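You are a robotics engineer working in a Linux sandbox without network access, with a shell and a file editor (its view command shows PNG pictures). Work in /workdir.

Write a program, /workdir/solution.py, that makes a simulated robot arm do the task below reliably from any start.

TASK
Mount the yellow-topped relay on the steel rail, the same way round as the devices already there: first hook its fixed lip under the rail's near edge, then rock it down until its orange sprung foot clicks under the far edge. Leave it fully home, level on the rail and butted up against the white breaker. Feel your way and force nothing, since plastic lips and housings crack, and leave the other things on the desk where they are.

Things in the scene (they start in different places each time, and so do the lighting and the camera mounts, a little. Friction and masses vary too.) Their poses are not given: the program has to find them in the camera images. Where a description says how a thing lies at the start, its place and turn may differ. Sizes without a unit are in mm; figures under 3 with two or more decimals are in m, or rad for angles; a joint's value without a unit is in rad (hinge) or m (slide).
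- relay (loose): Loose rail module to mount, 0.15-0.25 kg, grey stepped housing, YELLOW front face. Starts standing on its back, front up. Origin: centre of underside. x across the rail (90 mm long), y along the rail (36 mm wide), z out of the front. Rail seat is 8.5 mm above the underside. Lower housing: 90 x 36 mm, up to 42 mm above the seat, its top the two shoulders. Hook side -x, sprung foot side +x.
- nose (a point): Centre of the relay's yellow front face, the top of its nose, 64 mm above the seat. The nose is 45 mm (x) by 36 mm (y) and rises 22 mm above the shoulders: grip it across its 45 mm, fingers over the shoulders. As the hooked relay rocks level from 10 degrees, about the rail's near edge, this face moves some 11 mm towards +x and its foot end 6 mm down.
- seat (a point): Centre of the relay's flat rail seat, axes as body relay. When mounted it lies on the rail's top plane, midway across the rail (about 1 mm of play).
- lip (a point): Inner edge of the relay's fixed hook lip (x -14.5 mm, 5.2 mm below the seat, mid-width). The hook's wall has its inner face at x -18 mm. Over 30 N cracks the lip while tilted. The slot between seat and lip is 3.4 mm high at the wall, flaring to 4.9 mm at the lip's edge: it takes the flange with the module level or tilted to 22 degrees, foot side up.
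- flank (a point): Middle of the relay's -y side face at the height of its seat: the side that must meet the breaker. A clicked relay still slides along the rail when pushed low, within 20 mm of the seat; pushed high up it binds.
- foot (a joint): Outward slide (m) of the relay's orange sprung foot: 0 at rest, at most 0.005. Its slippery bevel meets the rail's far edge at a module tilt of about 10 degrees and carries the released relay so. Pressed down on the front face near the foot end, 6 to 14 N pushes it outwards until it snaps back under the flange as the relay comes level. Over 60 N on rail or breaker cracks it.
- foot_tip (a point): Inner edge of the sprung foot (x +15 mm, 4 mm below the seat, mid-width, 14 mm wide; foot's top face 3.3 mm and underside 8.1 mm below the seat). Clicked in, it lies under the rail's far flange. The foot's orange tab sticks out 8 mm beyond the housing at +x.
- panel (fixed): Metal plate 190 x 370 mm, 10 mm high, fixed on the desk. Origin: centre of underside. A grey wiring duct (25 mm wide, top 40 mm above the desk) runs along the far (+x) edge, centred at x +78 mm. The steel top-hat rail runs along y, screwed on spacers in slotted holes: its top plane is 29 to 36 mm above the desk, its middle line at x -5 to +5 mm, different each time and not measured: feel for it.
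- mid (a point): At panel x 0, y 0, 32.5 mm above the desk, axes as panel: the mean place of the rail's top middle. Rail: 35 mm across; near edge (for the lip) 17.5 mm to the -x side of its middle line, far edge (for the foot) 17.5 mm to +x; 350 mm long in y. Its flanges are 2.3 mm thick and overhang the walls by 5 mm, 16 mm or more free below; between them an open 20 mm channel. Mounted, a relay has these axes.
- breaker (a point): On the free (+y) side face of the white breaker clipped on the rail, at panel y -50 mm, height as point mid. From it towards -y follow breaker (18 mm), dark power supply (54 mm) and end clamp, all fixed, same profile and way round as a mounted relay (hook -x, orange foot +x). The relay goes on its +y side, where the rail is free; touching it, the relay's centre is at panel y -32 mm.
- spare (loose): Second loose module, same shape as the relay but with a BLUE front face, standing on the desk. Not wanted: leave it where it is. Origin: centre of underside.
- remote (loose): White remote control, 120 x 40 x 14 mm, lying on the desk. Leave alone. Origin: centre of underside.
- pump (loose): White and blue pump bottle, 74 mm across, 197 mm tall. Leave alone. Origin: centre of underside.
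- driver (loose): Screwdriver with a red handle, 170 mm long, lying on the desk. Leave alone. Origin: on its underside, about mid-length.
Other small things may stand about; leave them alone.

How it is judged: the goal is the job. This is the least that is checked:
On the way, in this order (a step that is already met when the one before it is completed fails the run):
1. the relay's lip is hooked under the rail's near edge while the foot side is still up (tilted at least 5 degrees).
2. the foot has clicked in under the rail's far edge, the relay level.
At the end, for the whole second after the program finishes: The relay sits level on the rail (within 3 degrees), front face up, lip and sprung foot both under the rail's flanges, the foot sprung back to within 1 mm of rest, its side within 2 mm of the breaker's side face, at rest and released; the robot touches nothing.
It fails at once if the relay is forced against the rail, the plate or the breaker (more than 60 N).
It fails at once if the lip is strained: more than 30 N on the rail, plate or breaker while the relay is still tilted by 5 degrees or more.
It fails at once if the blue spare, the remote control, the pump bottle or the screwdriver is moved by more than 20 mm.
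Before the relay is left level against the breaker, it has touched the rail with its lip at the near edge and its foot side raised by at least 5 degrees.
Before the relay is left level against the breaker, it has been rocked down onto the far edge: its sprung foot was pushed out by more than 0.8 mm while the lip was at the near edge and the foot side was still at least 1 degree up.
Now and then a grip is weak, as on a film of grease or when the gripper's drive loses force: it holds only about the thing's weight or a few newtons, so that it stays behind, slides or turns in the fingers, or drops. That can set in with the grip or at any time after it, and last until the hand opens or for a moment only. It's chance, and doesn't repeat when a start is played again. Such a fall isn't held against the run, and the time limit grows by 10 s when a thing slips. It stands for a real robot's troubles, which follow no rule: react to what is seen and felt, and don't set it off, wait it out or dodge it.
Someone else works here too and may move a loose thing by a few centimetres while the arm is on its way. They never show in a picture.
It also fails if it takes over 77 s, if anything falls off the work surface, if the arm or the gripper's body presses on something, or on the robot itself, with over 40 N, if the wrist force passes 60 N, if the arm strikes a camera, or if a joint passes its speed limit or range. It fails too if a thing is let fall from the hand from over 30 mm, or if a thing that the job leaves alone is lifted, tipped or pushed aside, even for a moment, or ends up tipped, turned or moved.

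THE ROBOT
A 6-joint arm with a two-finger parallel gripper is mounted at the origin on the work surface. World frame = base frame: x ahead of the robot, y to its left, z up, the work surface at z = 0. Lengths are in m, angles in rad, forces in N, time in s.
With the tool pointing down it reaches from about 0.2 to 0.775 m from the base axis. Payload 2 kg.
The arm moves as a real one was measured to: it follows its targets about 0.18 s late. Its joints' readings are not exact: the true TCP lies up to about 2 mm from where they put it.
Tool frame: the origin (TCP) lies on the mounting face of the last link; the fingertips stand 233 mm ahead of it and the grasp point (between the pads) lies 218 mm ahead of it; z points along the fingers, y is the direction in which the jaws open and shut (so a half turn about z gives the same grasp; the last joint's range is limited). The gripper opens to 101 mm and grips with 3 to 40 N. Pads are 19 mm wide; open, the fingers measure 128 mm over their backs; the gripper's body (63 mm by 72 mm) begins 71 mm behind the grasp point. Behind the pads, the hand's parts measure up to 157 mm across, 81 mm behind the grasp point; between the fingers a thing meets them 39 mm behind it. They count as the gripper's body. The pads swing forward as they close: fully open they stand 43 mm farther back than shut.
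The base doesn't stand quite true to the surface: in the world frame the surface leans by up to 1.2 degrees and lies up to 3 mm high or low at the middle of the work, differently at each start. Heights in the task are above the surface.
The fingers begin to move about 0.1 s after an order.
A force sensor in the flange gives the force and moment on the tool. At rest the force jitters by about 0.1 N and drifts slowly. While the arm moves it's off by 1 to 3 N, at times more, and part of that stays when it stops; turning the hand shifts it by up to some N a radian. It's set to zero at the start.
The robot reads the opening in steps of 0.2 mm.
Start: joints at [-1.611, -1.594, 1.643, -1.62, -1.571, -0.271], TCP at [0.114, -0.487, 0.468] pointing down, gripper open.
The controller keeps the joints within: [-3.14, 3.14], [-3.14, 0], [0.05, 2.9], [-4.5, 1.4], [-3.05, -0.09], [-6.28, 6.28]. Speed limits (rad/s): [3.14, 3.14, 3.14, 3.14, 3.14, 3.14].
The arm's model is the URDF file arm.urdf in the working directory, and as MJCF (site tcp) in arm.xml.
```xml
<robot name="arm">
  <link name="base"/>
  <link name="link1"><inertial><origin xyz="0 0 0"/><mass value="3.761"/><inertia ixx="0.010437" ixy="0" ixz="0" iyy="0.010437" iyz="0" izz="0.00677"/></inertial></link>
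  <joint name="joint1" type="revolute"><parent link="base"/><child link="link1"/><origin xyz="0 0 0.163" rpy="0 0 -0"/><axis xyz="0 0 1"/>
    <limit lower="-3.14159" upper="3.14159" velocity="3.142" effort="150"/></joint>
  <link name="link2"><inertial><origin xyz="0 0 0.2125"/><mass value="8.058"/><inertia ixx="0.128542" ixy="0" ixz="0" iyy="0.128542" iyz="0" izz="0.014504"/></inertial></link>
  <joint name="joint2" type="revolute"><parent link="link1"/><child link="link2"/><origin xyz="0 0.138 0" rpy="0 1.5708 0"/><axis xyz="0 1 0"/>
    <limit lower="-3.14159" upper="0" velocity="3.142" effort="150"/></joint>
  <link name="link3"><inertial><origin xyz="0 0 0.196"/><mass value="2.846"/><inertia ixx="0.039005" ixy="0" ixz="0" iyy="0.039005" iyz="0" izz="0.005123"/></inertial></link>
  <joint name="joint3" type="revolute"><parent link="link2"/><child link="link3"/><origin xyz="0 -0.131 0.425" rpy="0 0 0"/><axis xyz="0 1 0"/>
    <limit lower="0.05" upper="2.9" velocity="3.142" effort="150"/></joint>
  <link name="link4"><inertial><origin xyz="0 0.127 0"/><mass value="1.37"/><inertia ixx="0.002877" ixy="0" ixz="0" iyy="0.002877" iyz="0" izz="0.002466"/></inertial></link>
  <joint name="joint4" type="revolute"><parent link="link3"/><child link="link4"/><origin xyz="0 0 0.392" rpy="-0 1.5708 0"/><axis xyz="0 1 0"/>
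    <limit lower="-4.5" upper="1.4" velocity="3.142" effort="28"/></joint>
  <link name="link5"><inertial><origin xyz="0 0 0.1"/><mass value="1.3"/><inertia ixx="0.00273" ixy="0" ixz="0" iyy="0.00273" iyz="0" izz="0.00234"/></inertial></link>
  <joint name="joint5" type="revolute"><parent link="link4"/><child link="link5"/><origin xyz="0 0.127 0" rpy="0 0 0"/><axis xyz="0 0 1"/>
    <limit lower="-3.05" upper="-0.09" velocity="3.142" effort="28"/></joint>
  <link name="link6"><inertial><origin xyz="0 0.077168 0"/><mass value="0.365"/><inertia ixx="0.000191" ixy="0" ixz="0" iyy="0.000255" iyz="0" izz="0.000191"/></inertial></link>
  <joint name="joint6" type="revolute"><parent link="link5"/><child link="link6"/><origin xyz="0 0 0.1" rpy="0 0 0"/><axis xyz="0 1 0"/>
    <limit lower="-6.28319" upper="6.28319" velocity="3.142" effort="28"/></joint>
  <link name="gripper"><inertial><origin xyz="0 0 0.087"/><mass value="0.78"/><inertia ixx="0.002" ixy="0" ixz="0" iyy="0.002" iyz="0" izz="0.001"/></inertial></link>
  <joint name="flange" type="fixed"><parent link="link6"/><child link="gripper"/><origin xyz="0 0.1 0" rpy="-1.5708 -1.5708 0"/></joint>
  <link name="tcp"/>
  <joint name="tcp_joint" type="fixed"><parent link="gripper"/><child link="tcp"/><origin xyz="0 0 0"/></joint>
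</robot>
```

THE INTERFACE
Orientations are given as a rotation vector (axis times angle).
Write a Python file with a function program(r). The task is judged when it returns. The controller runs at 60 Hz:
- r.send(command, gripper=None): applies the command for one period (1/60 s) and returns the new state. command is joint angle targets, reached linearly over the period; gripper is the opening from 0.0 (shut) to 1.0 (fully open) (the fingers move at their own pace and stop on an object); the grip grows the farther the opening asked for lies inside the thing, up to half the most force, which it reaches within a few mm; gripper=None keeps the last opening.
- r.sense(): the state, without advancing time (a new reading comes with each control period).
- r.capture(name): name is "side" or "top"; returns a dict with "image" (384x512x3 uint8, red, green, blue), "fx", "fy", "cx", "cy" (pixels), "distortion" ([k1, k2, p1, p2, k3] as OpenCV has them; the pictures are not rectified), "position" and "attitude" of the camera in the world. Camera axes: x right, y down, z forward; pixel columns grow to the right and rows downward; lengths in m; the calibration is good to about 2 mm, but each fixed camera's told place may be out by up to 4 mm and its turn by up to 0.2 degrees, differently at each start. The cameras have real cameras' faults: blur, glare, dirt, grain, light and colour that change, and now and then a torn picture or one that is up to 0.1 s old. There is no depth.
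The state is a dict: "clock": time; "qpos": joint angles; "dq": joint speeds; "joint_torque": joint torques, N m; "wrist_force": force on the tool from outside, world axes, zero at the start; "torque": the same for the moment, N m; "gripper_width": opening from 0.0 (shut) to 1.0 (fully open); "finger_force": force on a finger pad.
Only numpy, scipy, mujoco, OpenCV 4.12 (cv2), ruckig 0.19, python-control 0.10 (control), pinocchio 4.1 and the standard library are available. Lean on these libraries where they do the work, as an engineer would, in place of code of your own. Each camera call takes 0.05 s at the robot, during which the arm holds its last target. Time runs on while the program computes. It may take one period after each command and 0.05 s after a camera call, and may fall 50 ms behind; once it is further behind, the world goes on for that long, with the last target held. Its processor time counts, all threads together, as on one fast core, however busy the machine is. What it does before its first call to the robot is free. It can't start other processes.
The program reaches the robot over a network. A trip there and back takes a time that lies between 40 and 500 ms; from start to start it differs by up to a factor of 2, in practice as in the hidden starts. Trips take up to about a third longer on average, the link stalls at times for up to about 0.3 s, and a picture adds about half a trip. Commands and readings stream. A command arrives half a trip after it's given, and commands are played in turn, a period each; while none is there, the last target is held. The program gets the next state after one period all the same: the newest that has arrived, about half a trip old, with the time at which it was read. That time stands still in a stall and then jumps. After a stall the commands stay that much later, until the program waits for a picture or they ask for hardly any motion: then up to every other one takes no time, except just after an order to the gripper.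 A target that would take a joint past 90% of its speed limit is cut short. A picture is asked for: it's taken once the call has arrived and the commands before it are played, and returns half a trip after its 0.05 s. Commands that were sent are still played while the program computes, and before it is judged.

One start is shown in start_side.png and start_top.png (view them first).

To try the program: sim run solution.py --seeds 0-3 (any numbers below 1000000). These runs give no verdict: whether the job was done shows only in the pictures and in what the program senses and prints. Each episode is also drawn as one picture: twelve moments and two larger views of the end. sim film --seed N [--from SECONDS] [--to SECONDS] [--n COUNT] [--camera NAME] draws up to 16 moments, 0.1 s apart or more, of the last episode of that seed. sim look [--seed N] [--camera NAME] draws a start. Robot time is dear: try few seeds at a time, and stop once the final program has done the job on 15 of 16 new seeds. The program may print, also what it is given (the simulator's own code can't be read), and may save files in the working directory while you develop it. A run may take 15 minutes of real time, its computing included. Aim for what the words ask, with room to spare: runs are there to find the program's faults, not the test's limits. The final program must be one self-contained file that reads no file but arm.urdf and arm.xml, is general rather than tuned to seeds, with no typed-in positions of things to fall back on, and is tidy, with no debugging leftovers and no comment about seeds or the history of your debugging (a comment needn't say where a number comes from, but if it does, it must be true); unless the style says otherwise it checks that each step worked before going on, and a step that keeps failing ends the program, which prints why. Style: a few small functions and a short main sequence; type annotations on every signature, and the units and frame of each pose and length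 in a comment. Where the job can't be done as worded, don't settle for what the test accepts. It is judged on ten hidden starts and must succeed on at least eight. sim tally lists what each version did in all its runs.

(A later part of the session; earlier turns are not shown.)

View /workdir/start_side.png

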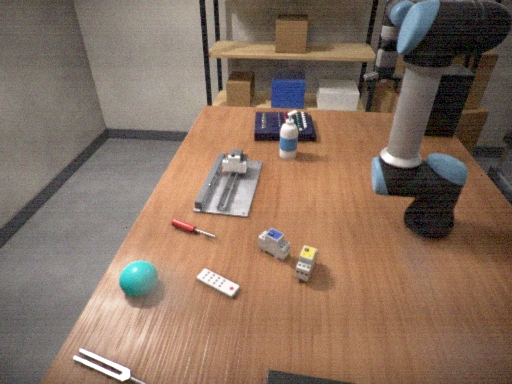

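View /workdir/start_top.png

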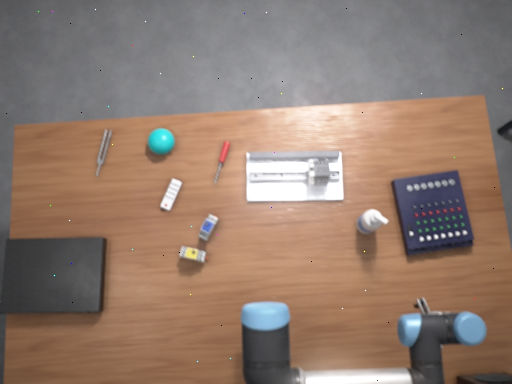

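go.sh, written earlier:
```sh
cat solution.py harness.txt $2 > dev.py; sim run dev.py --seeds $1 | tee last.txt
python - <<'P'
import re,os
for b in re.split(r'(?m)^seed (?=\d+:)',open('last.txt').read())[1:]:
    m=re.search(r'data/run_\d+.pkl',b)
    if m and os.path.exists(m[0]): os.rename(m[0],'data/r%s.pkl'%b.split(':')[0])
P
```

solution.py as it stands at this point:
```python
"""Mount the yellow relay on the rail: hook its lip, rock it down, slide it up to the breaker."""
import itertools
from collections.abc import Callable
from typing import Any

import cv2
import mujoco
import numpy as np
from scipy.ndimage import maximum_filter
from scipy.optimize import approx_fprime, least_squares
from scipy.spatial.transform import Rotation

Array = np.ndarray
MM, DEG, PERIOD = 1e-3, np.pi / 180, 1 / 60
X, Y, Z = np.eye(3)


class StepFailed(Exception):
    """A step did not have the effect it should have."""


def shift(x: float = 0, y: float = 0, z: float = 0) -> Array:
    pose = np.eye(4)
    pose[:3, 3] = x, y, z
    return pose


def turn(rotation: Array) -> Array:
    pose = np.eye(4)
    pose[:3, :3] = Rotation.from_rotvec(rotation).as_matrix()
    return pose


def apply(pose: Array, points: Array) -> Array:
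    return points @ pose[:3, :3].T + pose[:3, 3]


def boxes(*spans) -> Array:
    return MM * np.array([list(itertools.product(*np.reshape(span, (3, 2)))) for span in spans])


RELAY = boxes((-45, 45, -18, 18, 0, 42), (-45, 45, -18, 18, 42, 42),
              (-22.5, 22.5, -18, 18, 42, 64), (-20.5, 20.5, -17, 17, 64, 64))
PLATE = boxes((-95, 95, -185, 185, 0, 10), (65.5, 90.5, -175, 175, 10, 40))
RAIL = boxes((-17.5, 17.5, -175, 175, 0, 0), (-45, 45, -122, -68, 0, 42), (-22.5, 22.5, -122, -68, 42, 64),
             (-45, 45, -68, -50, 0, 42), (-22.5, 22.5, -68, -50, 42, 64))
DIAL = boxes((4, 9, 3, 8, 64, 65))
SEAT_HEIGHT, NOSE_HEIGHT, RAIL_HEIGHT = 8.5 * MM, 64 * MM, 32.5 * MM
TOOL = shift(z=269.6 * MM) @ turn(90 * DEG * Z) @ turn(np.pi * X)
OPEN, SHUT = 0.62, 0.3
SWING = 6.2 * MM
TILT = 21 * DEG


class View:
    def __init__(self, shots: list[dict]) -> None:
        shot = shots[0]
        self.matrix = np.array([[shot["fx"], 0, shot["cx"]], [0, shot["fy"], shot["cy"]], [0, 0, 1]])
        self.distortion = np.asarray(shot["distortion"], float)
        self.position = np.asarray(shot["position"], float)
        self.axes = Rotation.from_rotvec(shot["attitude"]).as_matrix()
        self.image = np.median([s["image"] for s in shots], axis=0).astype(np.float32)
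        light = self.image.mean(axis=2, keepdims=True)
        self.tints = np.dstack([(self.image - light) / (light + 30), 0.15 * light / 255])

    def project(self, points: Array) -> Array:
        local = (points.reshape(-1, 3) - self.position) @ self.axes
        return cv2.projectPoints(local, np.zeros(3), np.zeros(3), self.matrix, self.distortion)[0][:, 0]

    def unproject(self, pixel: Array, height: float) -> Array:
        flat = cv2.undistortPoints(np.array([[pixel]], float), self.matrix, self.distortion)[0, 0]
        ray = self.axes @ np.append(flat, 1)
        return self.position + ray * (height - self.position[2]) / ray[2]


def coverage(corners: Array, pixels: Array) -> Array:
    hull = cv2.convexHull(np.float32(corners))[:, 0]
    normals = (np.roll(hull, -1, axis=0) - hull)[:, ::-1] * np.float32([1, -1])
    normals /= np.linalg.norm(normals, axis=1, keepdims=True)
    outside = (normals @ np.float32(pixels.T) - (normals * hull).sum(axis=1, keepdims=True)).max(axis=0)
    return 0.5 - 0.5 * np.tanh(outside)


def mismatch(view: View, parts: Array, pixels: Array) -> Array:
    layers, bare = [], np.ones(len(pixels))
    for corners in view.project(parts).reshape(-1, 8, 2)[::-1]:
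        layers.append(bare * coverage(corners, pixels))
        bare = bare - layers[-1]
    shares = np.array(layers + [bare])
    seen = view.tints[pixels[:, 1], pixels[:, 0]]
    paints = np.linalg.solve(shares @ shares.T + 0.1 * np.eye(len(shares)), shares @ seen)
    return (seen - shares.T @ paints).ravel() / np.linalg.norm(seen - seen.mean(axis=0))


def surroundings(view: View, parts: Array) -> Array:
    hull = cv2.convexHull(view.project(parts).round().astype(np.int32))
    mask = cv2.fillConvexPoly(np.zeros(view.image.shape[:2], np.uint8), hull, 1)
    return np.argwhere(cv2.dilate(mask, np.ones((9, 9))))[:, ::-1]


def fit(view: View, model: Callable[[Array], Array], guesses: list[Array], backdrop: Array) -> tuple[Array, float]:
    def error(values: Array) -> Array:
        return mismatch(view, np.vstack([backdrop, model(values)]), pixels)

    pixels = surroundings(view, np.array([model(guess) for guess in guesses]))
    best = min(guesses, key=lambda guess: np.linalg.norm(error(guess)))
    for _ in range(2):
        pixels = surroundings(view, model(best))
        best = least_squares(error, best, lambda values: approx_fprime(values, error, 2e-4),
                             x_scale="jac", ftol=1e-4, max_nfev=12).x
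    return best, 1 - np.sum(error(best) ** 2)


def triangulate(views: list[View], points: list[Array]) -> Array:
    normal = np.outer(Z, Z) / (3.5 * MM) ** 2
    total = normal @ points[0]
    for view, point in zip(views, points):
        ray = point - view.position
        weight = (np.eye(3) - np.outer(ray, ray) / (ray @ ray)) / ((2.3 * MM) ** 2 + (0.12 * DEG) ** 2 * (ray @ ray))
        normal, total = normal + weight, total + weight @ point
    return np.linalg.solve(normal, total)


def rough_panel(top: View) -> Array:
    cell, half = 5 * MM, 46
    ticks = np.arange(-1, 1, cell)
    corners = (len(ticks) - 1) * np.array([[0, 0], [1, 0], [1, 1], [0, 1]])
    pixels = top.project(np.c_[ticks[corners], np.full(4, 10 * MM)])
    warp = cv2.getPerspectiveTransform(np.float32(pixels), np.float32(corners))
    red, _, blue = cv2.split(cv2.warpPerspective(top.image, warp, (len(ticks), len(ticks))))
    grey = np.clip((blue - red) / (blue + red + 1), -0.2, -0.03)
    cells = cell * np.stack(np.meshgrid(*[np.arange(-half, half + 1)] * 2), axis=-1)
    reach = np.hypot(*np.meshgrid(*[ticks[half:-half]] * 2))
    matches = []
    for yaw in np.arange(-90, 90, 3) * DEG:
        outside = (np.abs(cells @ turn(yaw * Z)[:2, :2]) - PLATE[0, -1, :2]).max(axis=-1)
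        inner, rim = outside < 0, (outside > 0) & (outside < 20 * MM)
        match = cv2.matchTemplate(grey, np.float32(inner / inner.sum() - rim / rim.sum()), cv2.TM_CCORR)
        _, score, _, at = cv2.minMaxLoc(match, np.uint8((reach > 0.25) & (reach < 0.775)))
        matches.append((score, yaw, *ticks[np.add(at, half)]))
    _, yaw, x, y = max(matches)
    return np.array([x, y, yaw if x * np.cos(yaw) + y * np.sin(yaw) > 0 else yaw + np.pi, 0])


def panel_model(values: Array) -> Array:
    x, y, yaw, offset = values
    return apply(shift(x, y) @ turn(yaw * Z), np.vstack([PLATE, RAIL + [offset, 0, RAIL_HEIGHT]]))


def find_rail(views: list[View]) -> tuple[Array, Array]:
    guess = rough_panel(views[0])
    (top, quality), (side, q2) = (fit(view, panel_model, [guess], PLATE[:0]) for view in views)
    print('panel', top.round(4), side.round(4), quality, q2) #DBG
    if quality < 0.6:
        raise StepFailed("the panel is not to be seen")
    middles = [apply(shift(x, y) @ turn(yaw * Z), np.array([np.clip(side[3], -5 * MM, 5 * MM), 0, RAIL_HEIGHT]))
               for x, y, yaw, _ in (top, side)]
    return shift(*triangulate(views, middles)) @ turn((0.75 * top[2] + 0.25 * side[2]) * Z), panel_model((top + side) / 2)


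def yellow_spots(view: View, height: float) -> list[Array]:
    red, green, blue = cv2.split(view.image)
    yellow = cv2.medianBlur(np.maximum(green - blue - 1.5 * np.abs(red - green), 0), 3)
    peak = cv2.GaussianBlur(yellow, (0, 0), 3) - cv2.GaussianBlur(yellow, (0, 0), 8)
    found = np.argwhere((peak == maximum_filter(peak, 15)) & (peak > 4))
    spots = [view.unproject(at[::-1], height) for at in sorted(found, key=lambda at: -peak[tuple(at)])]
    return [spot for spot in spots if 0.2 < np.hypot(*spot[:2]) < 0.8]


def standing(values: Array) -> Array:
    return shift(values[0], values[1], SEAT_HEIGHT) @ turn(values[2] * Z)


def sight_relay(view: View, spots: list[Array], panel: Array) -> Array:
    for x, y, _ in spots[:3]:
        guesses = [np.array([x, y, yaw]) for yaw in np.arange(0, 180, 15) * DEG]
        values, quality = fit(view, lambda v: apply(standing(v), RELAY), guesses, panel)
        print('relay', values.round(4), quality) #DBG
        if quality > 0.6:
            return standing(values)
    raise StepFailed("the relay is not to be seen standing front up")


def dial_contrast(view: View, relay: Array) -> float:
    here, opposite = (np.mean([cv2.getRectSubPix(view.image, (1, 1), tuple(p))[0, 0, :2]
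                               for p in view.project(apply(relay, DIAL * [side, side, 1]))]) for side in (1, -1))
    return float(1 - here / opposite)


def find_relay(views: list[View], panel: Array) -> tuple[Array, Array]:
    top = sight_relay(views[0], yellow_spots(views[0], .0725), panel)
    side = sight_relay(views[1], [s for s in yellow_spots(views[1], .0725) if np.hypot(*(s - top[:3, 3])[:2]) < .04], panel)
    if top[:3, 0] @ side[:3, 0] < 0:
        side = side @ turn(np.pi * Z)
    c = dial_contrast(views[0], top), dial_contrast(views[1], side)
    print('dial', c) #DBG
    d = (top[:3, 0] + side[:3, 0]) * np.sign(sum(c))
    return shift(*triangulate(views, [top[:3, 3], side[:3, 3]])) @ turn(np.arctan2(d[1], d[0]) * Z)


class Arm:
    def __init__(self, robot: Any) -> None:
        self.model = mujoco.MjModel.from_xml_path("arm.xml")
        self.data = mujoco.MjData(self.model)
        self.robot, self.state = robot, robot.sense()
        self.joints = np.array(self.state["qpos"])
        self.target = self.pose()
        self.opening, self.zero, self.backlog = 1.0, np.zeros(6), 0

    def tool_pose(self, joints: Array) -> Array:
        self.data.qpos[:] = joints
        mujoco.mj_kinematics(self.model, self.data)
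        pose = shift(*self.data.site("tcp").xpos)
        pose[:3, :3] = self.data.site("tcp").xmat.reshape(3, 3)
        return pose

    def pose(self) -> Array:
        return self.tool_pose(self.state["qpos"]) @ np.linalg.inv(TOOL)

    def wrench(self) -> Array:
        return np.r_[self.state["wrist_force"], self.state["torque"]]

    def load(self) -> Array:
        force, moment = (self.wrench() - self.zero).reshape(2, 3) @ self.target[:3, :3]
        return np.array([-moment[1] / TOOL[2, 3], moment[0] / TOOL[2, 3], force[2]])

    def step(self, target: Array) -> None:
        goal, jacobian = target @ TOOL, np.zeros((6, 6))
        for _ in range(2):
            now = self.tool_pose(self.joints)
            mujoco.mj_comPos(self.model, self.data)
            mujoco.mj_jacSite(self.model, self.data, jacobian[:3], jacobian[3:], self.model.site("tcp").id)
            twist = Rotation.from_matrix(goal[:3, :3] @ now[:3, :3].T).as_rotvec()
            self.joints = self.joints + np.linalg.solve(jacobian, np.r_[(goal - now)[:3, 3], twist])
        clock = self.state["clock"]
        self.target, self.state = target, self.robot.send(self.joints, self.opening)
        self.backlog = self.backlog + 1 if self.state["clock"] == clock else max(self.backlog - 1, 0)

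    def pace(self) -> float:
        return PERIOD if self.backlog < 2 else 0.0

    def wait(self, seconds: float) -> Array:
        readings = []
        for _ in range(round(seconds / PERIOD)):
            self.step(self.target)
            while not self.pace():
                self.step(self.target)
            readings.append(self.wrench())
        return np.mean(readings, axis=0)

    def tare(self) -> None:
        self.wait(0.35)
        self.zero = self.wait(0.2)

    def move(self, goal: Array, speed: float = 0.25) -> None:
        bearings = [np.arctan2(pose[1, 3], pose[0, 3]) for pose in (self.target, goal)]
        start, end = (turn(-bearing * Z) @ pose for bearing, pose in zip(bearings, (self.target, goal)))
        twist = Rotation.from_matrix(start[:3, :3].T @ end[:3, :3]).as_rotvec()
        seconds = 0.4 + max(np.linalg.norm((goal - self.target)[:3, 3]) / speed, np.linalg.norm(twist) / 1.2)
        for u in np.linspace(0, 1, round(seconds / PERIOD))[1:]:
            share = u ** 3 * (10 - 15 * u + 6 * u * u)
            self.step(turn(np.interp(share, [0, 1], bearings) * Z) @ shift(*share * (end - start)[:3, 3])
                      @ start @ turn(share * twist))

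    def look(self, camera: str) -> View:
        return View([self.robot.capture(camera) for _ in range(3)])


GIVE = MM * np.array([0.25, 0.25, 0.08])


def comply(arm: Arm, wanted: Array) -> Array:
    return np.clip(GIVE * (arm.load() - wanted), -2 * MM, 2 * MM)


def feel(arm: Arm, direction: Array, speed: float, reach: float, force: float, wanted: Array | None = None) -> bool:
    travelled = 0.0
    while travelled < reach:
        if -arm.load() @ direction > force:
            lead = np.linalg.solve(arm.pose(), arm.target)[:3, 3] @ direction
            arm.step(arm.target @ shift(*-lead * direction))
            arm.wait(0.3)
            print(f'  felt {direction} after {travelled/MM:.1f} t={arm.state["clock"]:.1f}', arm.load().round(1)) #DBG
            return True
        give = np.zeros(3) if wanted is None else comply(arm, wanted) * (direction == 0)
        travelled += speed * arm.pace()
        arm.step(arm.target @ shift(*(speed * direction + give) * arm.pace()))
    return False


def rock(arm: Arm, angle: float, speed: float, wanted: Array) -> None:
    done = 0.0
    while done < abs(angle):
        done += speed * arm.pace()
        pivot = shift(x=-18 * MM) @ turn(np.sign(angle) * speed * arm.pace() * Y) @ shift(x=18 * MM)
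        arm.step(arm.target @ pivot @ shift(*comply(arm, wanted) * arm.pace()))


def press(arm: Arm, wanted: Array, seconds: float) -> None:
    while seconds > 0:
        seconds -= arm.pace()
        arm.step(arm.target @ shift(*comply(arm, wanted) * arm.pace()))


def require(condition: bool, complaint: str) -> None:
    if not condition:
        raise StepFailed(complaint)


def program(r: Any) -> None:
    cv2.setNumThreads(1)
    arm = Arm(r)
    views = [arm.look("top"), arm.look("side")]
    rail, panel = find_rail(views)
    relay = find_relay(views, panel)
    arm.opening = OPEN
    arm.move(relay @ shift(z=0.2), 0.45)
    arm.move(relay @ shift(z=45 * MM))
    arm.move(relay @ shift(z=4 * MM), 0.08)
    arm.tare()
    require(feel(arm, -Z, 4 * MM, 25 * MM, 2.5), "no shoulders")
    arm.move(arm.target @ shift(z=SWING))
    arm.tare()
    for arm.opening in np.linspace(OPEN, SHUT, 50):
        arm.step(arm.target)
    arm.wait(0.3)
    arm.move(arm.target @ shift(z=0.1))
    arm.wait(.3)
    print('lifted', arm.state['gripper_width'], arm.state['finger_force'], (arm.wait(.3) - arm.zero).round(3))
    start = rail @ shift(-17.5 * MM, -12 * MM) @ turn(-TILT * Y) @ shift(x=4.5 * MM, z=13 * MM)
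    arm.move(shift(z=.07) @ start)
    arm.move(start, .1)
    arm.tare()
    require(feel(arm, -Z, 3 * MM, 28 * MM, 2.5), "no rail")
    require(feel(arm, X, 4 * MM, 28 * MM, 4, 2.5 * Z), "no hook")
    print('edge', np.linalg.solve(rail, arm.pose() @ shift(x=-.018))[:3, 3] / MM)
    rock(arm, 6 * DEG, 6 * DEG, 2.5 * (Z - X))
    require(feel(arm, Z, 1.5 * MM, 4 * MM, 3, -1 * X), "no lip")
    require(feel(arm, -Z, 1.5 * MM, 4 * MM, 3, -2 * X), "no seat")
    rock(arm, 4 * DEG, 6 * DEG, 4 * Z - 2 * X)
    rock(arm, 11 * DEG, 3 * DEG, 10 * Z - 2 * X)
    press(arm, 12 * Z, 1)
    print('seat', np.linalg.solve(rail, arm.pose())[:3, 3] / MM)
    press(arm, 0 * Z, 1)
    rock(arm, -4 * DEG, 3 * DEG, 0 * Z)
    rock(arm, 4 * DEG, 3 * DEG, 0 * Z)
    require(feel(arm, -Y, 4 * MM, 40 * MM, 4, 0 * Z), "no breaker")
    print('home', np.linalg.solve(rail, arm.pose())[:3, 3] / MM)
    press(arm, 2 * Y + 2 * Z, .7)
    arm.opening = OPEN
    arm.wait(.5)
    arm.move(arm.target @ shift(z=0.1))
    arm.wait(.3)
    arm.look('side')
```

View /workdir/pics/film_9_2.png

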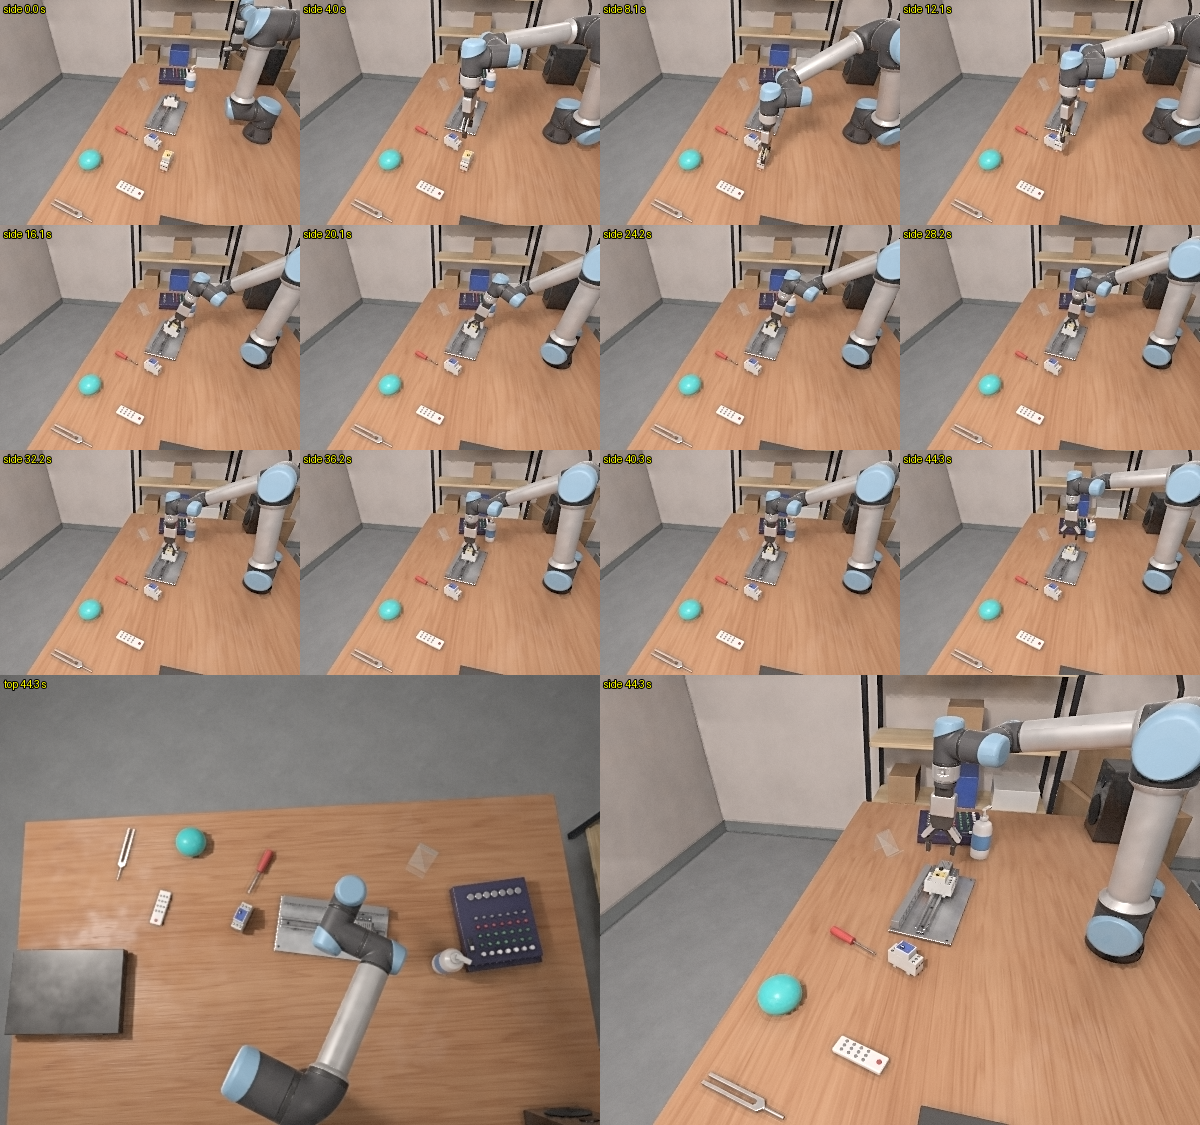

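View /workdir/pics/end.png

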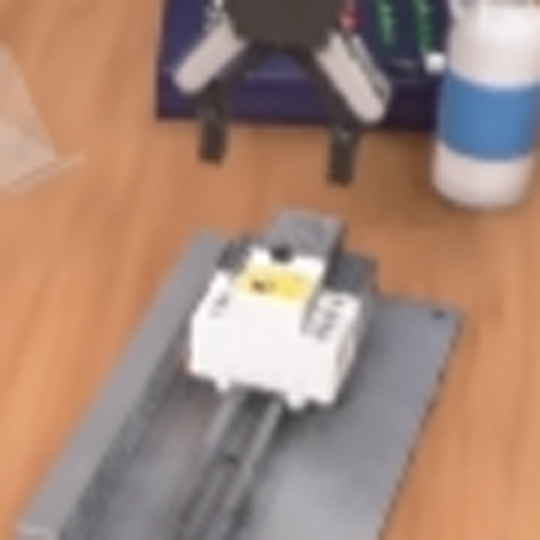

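```bash
cd /workdir; python - <<'E'
s=open('solution.py').read()
s=s.replace('''    arm.move(relay @ shift(z=45 * MM))
    arm.move(relay @ shift(z=4 * MM), 0.08)
''','''    arm.move(relay @ shift(z=90 * MM))
    arm.wait(.2)
    old = sight_relay(views[1], yellow_spots(views[1], .0725), panel)
    v = arm.look("side"); arm.look("top")
    new = sight_relay(v, yellow_spots(v, .0725), panel)
    if old[:3, 0] @ new[:3, 0] < 0: new = new @ turn(np.pi * Z)
    relay[:3, 3] += (new - old)[:3, 3]; relay[:3, :3] = new[:3, :3] @ old[:3, :3].T @ relay[:3, :3]
    arm.move(relay @ shift(z=22 * MM)); arm.wait(.3); arm.look("side")
    arm.move(relay @ shift(z=5 * MM), 0.08)
    arm.opening = OPEN
''').replace('''    arm.opening = OPEN
    arm.move(relay @ shift(z=0.2)''','''    arm.opening = .8
    arm.move(relay @ shift(z=0.2)''')
s=s.replace('''    arm.move(start, .1)
    arm.tare()
''','''    arm.wait(.4); arm.look("side")
    arm.move(start @ shift(z=.025), .1)
    arm.wait(.4); arm.look("side")
    arm.move(start, .1)
    arm.tare()
''')
s=s.replace('''self.state["torque"]]''','''self.state["torque"] - 2.45 * np.cross(self.pose()[:3, 2], Z)]''')
s=s.replace("    arm.opening = OPEN\n    arm.wait(.5)","    arm.look('side')\n    arm.opening = OPEN\n    arm.wait(.5)")
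open('solution.py','w').write(s)
import pickle,numpy as np
L=pickle.load(open('data/r2.pkl','rb'))[0]
for l in L:
    if 11<l['clock']<15 and round(l['clock']*60)%30==0: print(l['wrist_force'].round(2),l['torque'].round(3),np.cross(l['pose'][:3,2],[0,0,1]).round(3),l['qpos'].round(2))
E
```

```text
[-4.49 -0.87 -1.9 ] [ 0.031 -0.003  0.059] [ 0.    -0.001  0.   ] [ 0.31 -1.37  1.63 -1.82 -1.57 -2.59]
[-4.47  0.   -1.73] [0.148 0.039 0.057] [-0.009  0.006  0.   ] [ 0.28 -1.39  1.64 -1.84 -1.56 -2.57]
[-3.65 -0.3  -2.15] [-0.072  0.147  0.071] [-0.065  0.092  0.   ] [ 0.03 -1.5   1.8  -1.96 -1.51 -2.42]
[-4.07  1.47 -2.11] [-0.192  0.603  0.019] [-0.036  0.26   0.   ] [-0.35 -1.67  2.03 -2.17 -1.45 -2.15]
[-4.35  1.91 -3.45] [-0.189  0.615  0.007] [-0.033  0.265  0.   ] [-0.37 -1.68  2.04 -2.17 -1.44 -2.15]
[-4.32  2.94 -2.65] [ 0.047  0.869 -0.014] [ 0.054  0.346 -0.   ] [-0.58 -1.78  2.17 -2.29 -1.43 -1.98]
[-4.22  3.13 -2.59] [0.161 0.804 0.021] [ 0.064  0.352 -0.   ] [-0.6  -1.78  2.19 -2.32 -1.43 -1.96]
[-4.65  2.16 -2.73] [0.16  0.799 0.031] [ 0.064  0.352 -0.   ] [-0.6  -1.78  2.2  -2.32 -1.43 -1.96]
[-3.29  2.56 -2.75] [0.17  0.854 0.033] [ 0.064  0.352 -0.   ] [-0.6  -1.71  2.28 -2.48 -1.43 -1.96]
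[-3.96  2.55 -3.38] [0.173 0.857 0.027] [ 0.064  0.352 -0.   ] [-0.6  -1.71  2.28 -2.48 -1.43 -1.96]
[-4.22  2.79 -2.82] [0.177 0.827 0.031] [ 0.064  0.352 -0.   ] [-0.6  -1.69  2.3  -2.53 -1.43 -1.96]
```

```bash
cd /workdir; sh go.sh 0-2; sh go.sh 4-5; cat > crops.py <<'E'
import pickle,sys,cv2,numpy as np
from solution import *
rows=[]
for s in sys.argv[1:]:
    L,pics=pickle.load(open(f'data/r{s}.pkl','rb')); out=[]
    for k in range(6,len(pics),3):
        v=View([c for _,n,c in pics[k:k+3]]); p=L[pics[k][0]-1]['target']
        o=v.project(p[:3,3]+[0,0,.02])[0].astype(int)-[40,50]
        im=cv2.resize(v.image[o[1]:o[1]+100,o[0]:o[0]+80],None,fx=3.4,fy=3.4,interpolation=cv2.INTER_CUBIC).clip(0,255).astype(np.uint8)
        for q in apply(p,RELAY[[0,2]]): cv2.polylines(im,[cv2.convexHull(((v.project(q)-o+.5)*3.4-.5).round().astype(np.int32))],True,(0,0,255))
        out.append(im)
    rows.append(np.hstack(out+[im*0]*(7-len(out))))
cv2.imwrite('pics/end.png',np.vstack(rows)[...,::-1])
E
python crops.py 0 1 2 4 5
```

View /workdir/pics/end.png

```text
seed 0: ran (51.82 s, 0.37 s of it while the program computed)
  peaks (forces smoothed over 0.04 s; joint_speed as a share of its limit): {'wrist_N': 8.78, 'joint_speed': 0.47}
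  printed:
    panel [ 0.5718 -0.0226 -0.2151  0.0088] [ 0.5662 -0.027  -0.2198  0.0052] 0.9108321957142167 0.8378641016104933
    relay [0.5519 0.2386 2.4034] 0.8878747303577884
    relay [0.5455 0.2341 2.4201] 0.8228099901219742
    dial (-0.24193072319030762, -0.36225128173828125)
    relay [0.5455 0.2341 2.4201] 0.8228099901219742
    relay [0.5456 0.2341 2.4244] 0.869056884603255
      felt [-0. -0. -1.] after 7.3 t=9.8 [-0.4 -0.6  1.7]
    lifted 0.4412698412698413 19.887982606887817 [ 0.186 -0.296 -2.355 -0.003 -0.007 -0.004]
      felt [-0. -0. -1.] after 8.5 t=21.5 [-1.2 -0.   5.1]
      felt [1. 0. 0.] after 15.5 t=26.4 [-1.1 -0.3  2.2]
    edge [-18.85159136 -12.00947119   4.68037561]
      felt [0. 0. 1.] after 2.2 t=30.0 [-0.5  0.1 -0.8]
      felt [-0. -0. -1.] after 1.7 t=31.7 [-5.2 -0.1  6.7]
    seat [ -0.27120576 -12.06152015   4.89675932]
      felt [-0. -1. -0.] after 22.9 t=47.4 [0.2 2.5 1.3]
    home [ -0.41136955 -33.26548568   5.42897414]
    data/run_222141.pkl
seed 1: ran (54.69 s, 0.28 s of it while the program computed)
  peaks (forces smoothed over 0.04 s; joint_speed as a share of its limit): {'wrist_N': 9.46, 'joint_speed': 0.6}
  printed:
    panel [ 0.5644 -0.0641  0.198   0.0032] [ 0.5683 -0.0771  0.1968 -0.0012] 0.9665859880758425 0.9485748680260435
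    relay [0.4294 0.2591 1.7489] 0.9187629680676331
    relay [0.4314 0.2484 1.7215] 0.9105344530953636
    dial (0.08486664295196533, 0.46218961477279663)
    relay [0.4314 0.2484 1.7215] 0.9105344530953636
    relay [0.4315 0.2483 1.7206] 0.9074077488193619
      felt [-0. -0. -1.] after 11.7 t=11.3 [ 0.1 -0.1  0.9]
    lifted 0.4412698412698413 19.7303768992424 [-4.190e-01  9.750e-01 -2.077e+00  2.000e-03  7.000e-03 -1.000e-02]
      felt [-0. -0. -1.] after 15.2 t=25.6 [ 0.  -0.3  2.8]
      felt [1. 0. 0.] after 14.5 t=29.8 [-1.9 -0.3  3.1]
    edge [-17.34023014 -12.21990127  -1.72802581]
      felt [0. 0. 1.] after 2.2 t=32.6 [-0.8  0.1 -0.7]
      felt [-0. -0. -1.] after 1.6 t=34.0 [-3.6  1.   4.8]
    seat [  1.22326142 -11.94261984  -1.49491716]
      felt [-0. -1. -0.] after 27.3 t=50.3 [0.2 1.3 1.1]
    home [  1.03155938 -37.3929911   -0.87277284]
    data/run_236146.pkl
seed 2: ran (54.59 s, 0.31 s of it while the program computed)
  peaks (forces smoothed over 0.04 s; joint_speed as a share of its limit): {'wrist_N': 13.6, 'joint_speed': 0.58}; upsets: ['relay was moved 19 mm at 4.0 s']
  printed:
    panel [ 0.5247 -0.1097 -0.1816  0.001 ] [ 0.5249 -0.1075 -0.1799  0.0023] 0.9452150096098572 0.9454254709780049
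    relay [0.4942 0.2991 1.3104] 0.9102652541912275
    relay [0.495  0.2997 1.3498] 0.8948737549701634
    dial (0.2663211226463318, 0.250160276889801)
    relay [0.495  0.2997 1.3498] 0.8948737549701634
    relay [0.5135 0.2891 1.4298] 0.6931897357845552
      felt [-0. -0. -1.] after 7.9 t=10.3 [0.  0.4 2.1]
    lifted 0.44761904761904764 19.727390061269716 [-0.361  0.618 -2.145 -0.007 -0.024  0.007]
      felt [-0. -0. -1.] after 10.2 t=23.6 [-0.3 -0.3  3.4]
      felt [1. 0. 0.] after 7.1 t=25.8 [-2.1 -0.1  2.6]
    edge [-26.16180569 -11.98849446   0.23873103]
      felt [0. 0. 1.] after 2.8 t=29.1 [-0.9 -0.1 -0.4]
      felt [-0. -0. -1.] after 2.1 t=31.3 [-3.1 -1.   4.3]
    seat [ -7.69486933 -12.57461157   0.87829908]
      felt [-0. -1. -0.] after 33.9 t=50.1 [0.7 2.4 0. ]
    home [ -7.35276044 -44.85783028   1.45837478]
    data/run_209877.pkl
seed 0 drawn, picture: /workdir/pics/film_12_0.png
seed 1 drawn, picture: /workdir/pics/film_12_1.png
seed 2 drawn, picture: /workdir/pics/film_12_2.png
3 run
seed 4: ran (50.7 s, 0.27 s of it while the program computed)
  peaks (forces smoothed over 0.04 s; joint_speed as a share of its limit): {'wrist_N': 10.68, 'joint_speed': 0.59}
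  printed:
    panel [ 0.5168 -0.1102 -0.1893  0.0052] [ 0.5218 -0.1157 -0.1786  0.0018] 0.9613222467108337 0.8876621713411096
    relay [0.5396 0.1601 2.8226] 0.923557536602022
    relay [0.5427 0.163  2.8432] 0.8562012113589914
    dial (0.2945764660835266, 0.3986436128616333)
    relay [0.5427 0.163  2.8432] 0.8562012113589914
    relay [0.5429 0.1638 2.8416] 0.8779493991044182
      felt [-0. -0. -1.] after 7.3 t=9.8 [0.9 0.4 1.9]
    lifted 0.4412698412698413 19.866357743740082 [ 0.225  0.145 -2.849 -0.004 -0.008 -0.005]
      felt [-0. -0. -1.] after 10.3 t=23.1 [-0.6  0.1  4. ]
      felt [1. 0. 0.] after 16.5 t=27.6 [-1.1 -0.1  3.3]
    edge [-17.30379945 -12.01607637   3.58055476]
      felt [0. 0. 1.] after 2.1 t=30.2 [-0.4  0.1 -1.3]
      felt [-0. -0. -1.] after 1.6 t=31.6 [-4.9  0.7  5.6]
    seat [  1.37338149 -11.6863127    3.89470109]
      felt [-0. -1. -0.] after 17.8 t=46.4 [0.2 1.9 0.4]
    home [  1.77849376 -27.90710783   3.88859426]
    data/run_228230.pkl
seed 5: ran (52.97 s, 0.28 s of it while the program computed)
  peaks (forces smoothed over 0.04 s; joint_speed as a share of its limit): {'wrist_N': 11.7, 'joint_speed': 0.59}
  printed:
    panel [ 0.5376 -0.1581 -0.1    -0.0032] [ 0.5408 -0.1621 -0.0951 -0.0039] 0.9622182402933803 0.9127055729451103
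    relay [0.3997 0.1735 2.441 ] 0.8684472050591427
    relay [0.3993 0.1701 2.4737] 0.9170762734560399
    dial (0.06442487239837646, 0.04548126459121704)
    relay [0.3993 0.1701 2.4737] 0.9170762734560399
    relay [0.3994 0.1705 2.4776] 0.9212985269225454
      felt [-0. -0. -1.] after 10.0 t=10.7 [0.8 0.6 2.4]
    lifted 0.4412698412698413 19.91689145565033 [-0.027 -0.193 -1.839 -0.002 -0.013 -0.014]
      felt [-0. -0. -1.] after 17.6 t=25.9 [-1.6  0.   4. ]
      felt [1. 0. 0.] after 13.6 t=29.6 [-1.4  0.   3. ]
    edge [-17.34199126 -11.84551894  -4.17321219]
      felt [0. 0. 1.] after 1.6 t=32.0 [-0.4  0.3 -1. ]
      felt [-0. -0. -1.] after 1.1 t=33.1 [-3.3  0.   4.2]
    seat [  1.39808915 -11.88200467  -3.77729965]
      felt [-0. -1. -0.] after 22.3 t=48.5 [ 0.5  2.3 -0.4]
    home [  2.24834693 -33.0226078   -4.04504274]
    data/run_216070.pkl
seed 4 drawn, picture: /workdir/pics/film_14_4.png
seed 5 drawn, picture: /workdir/pics/film_14_5.png
2 run
```

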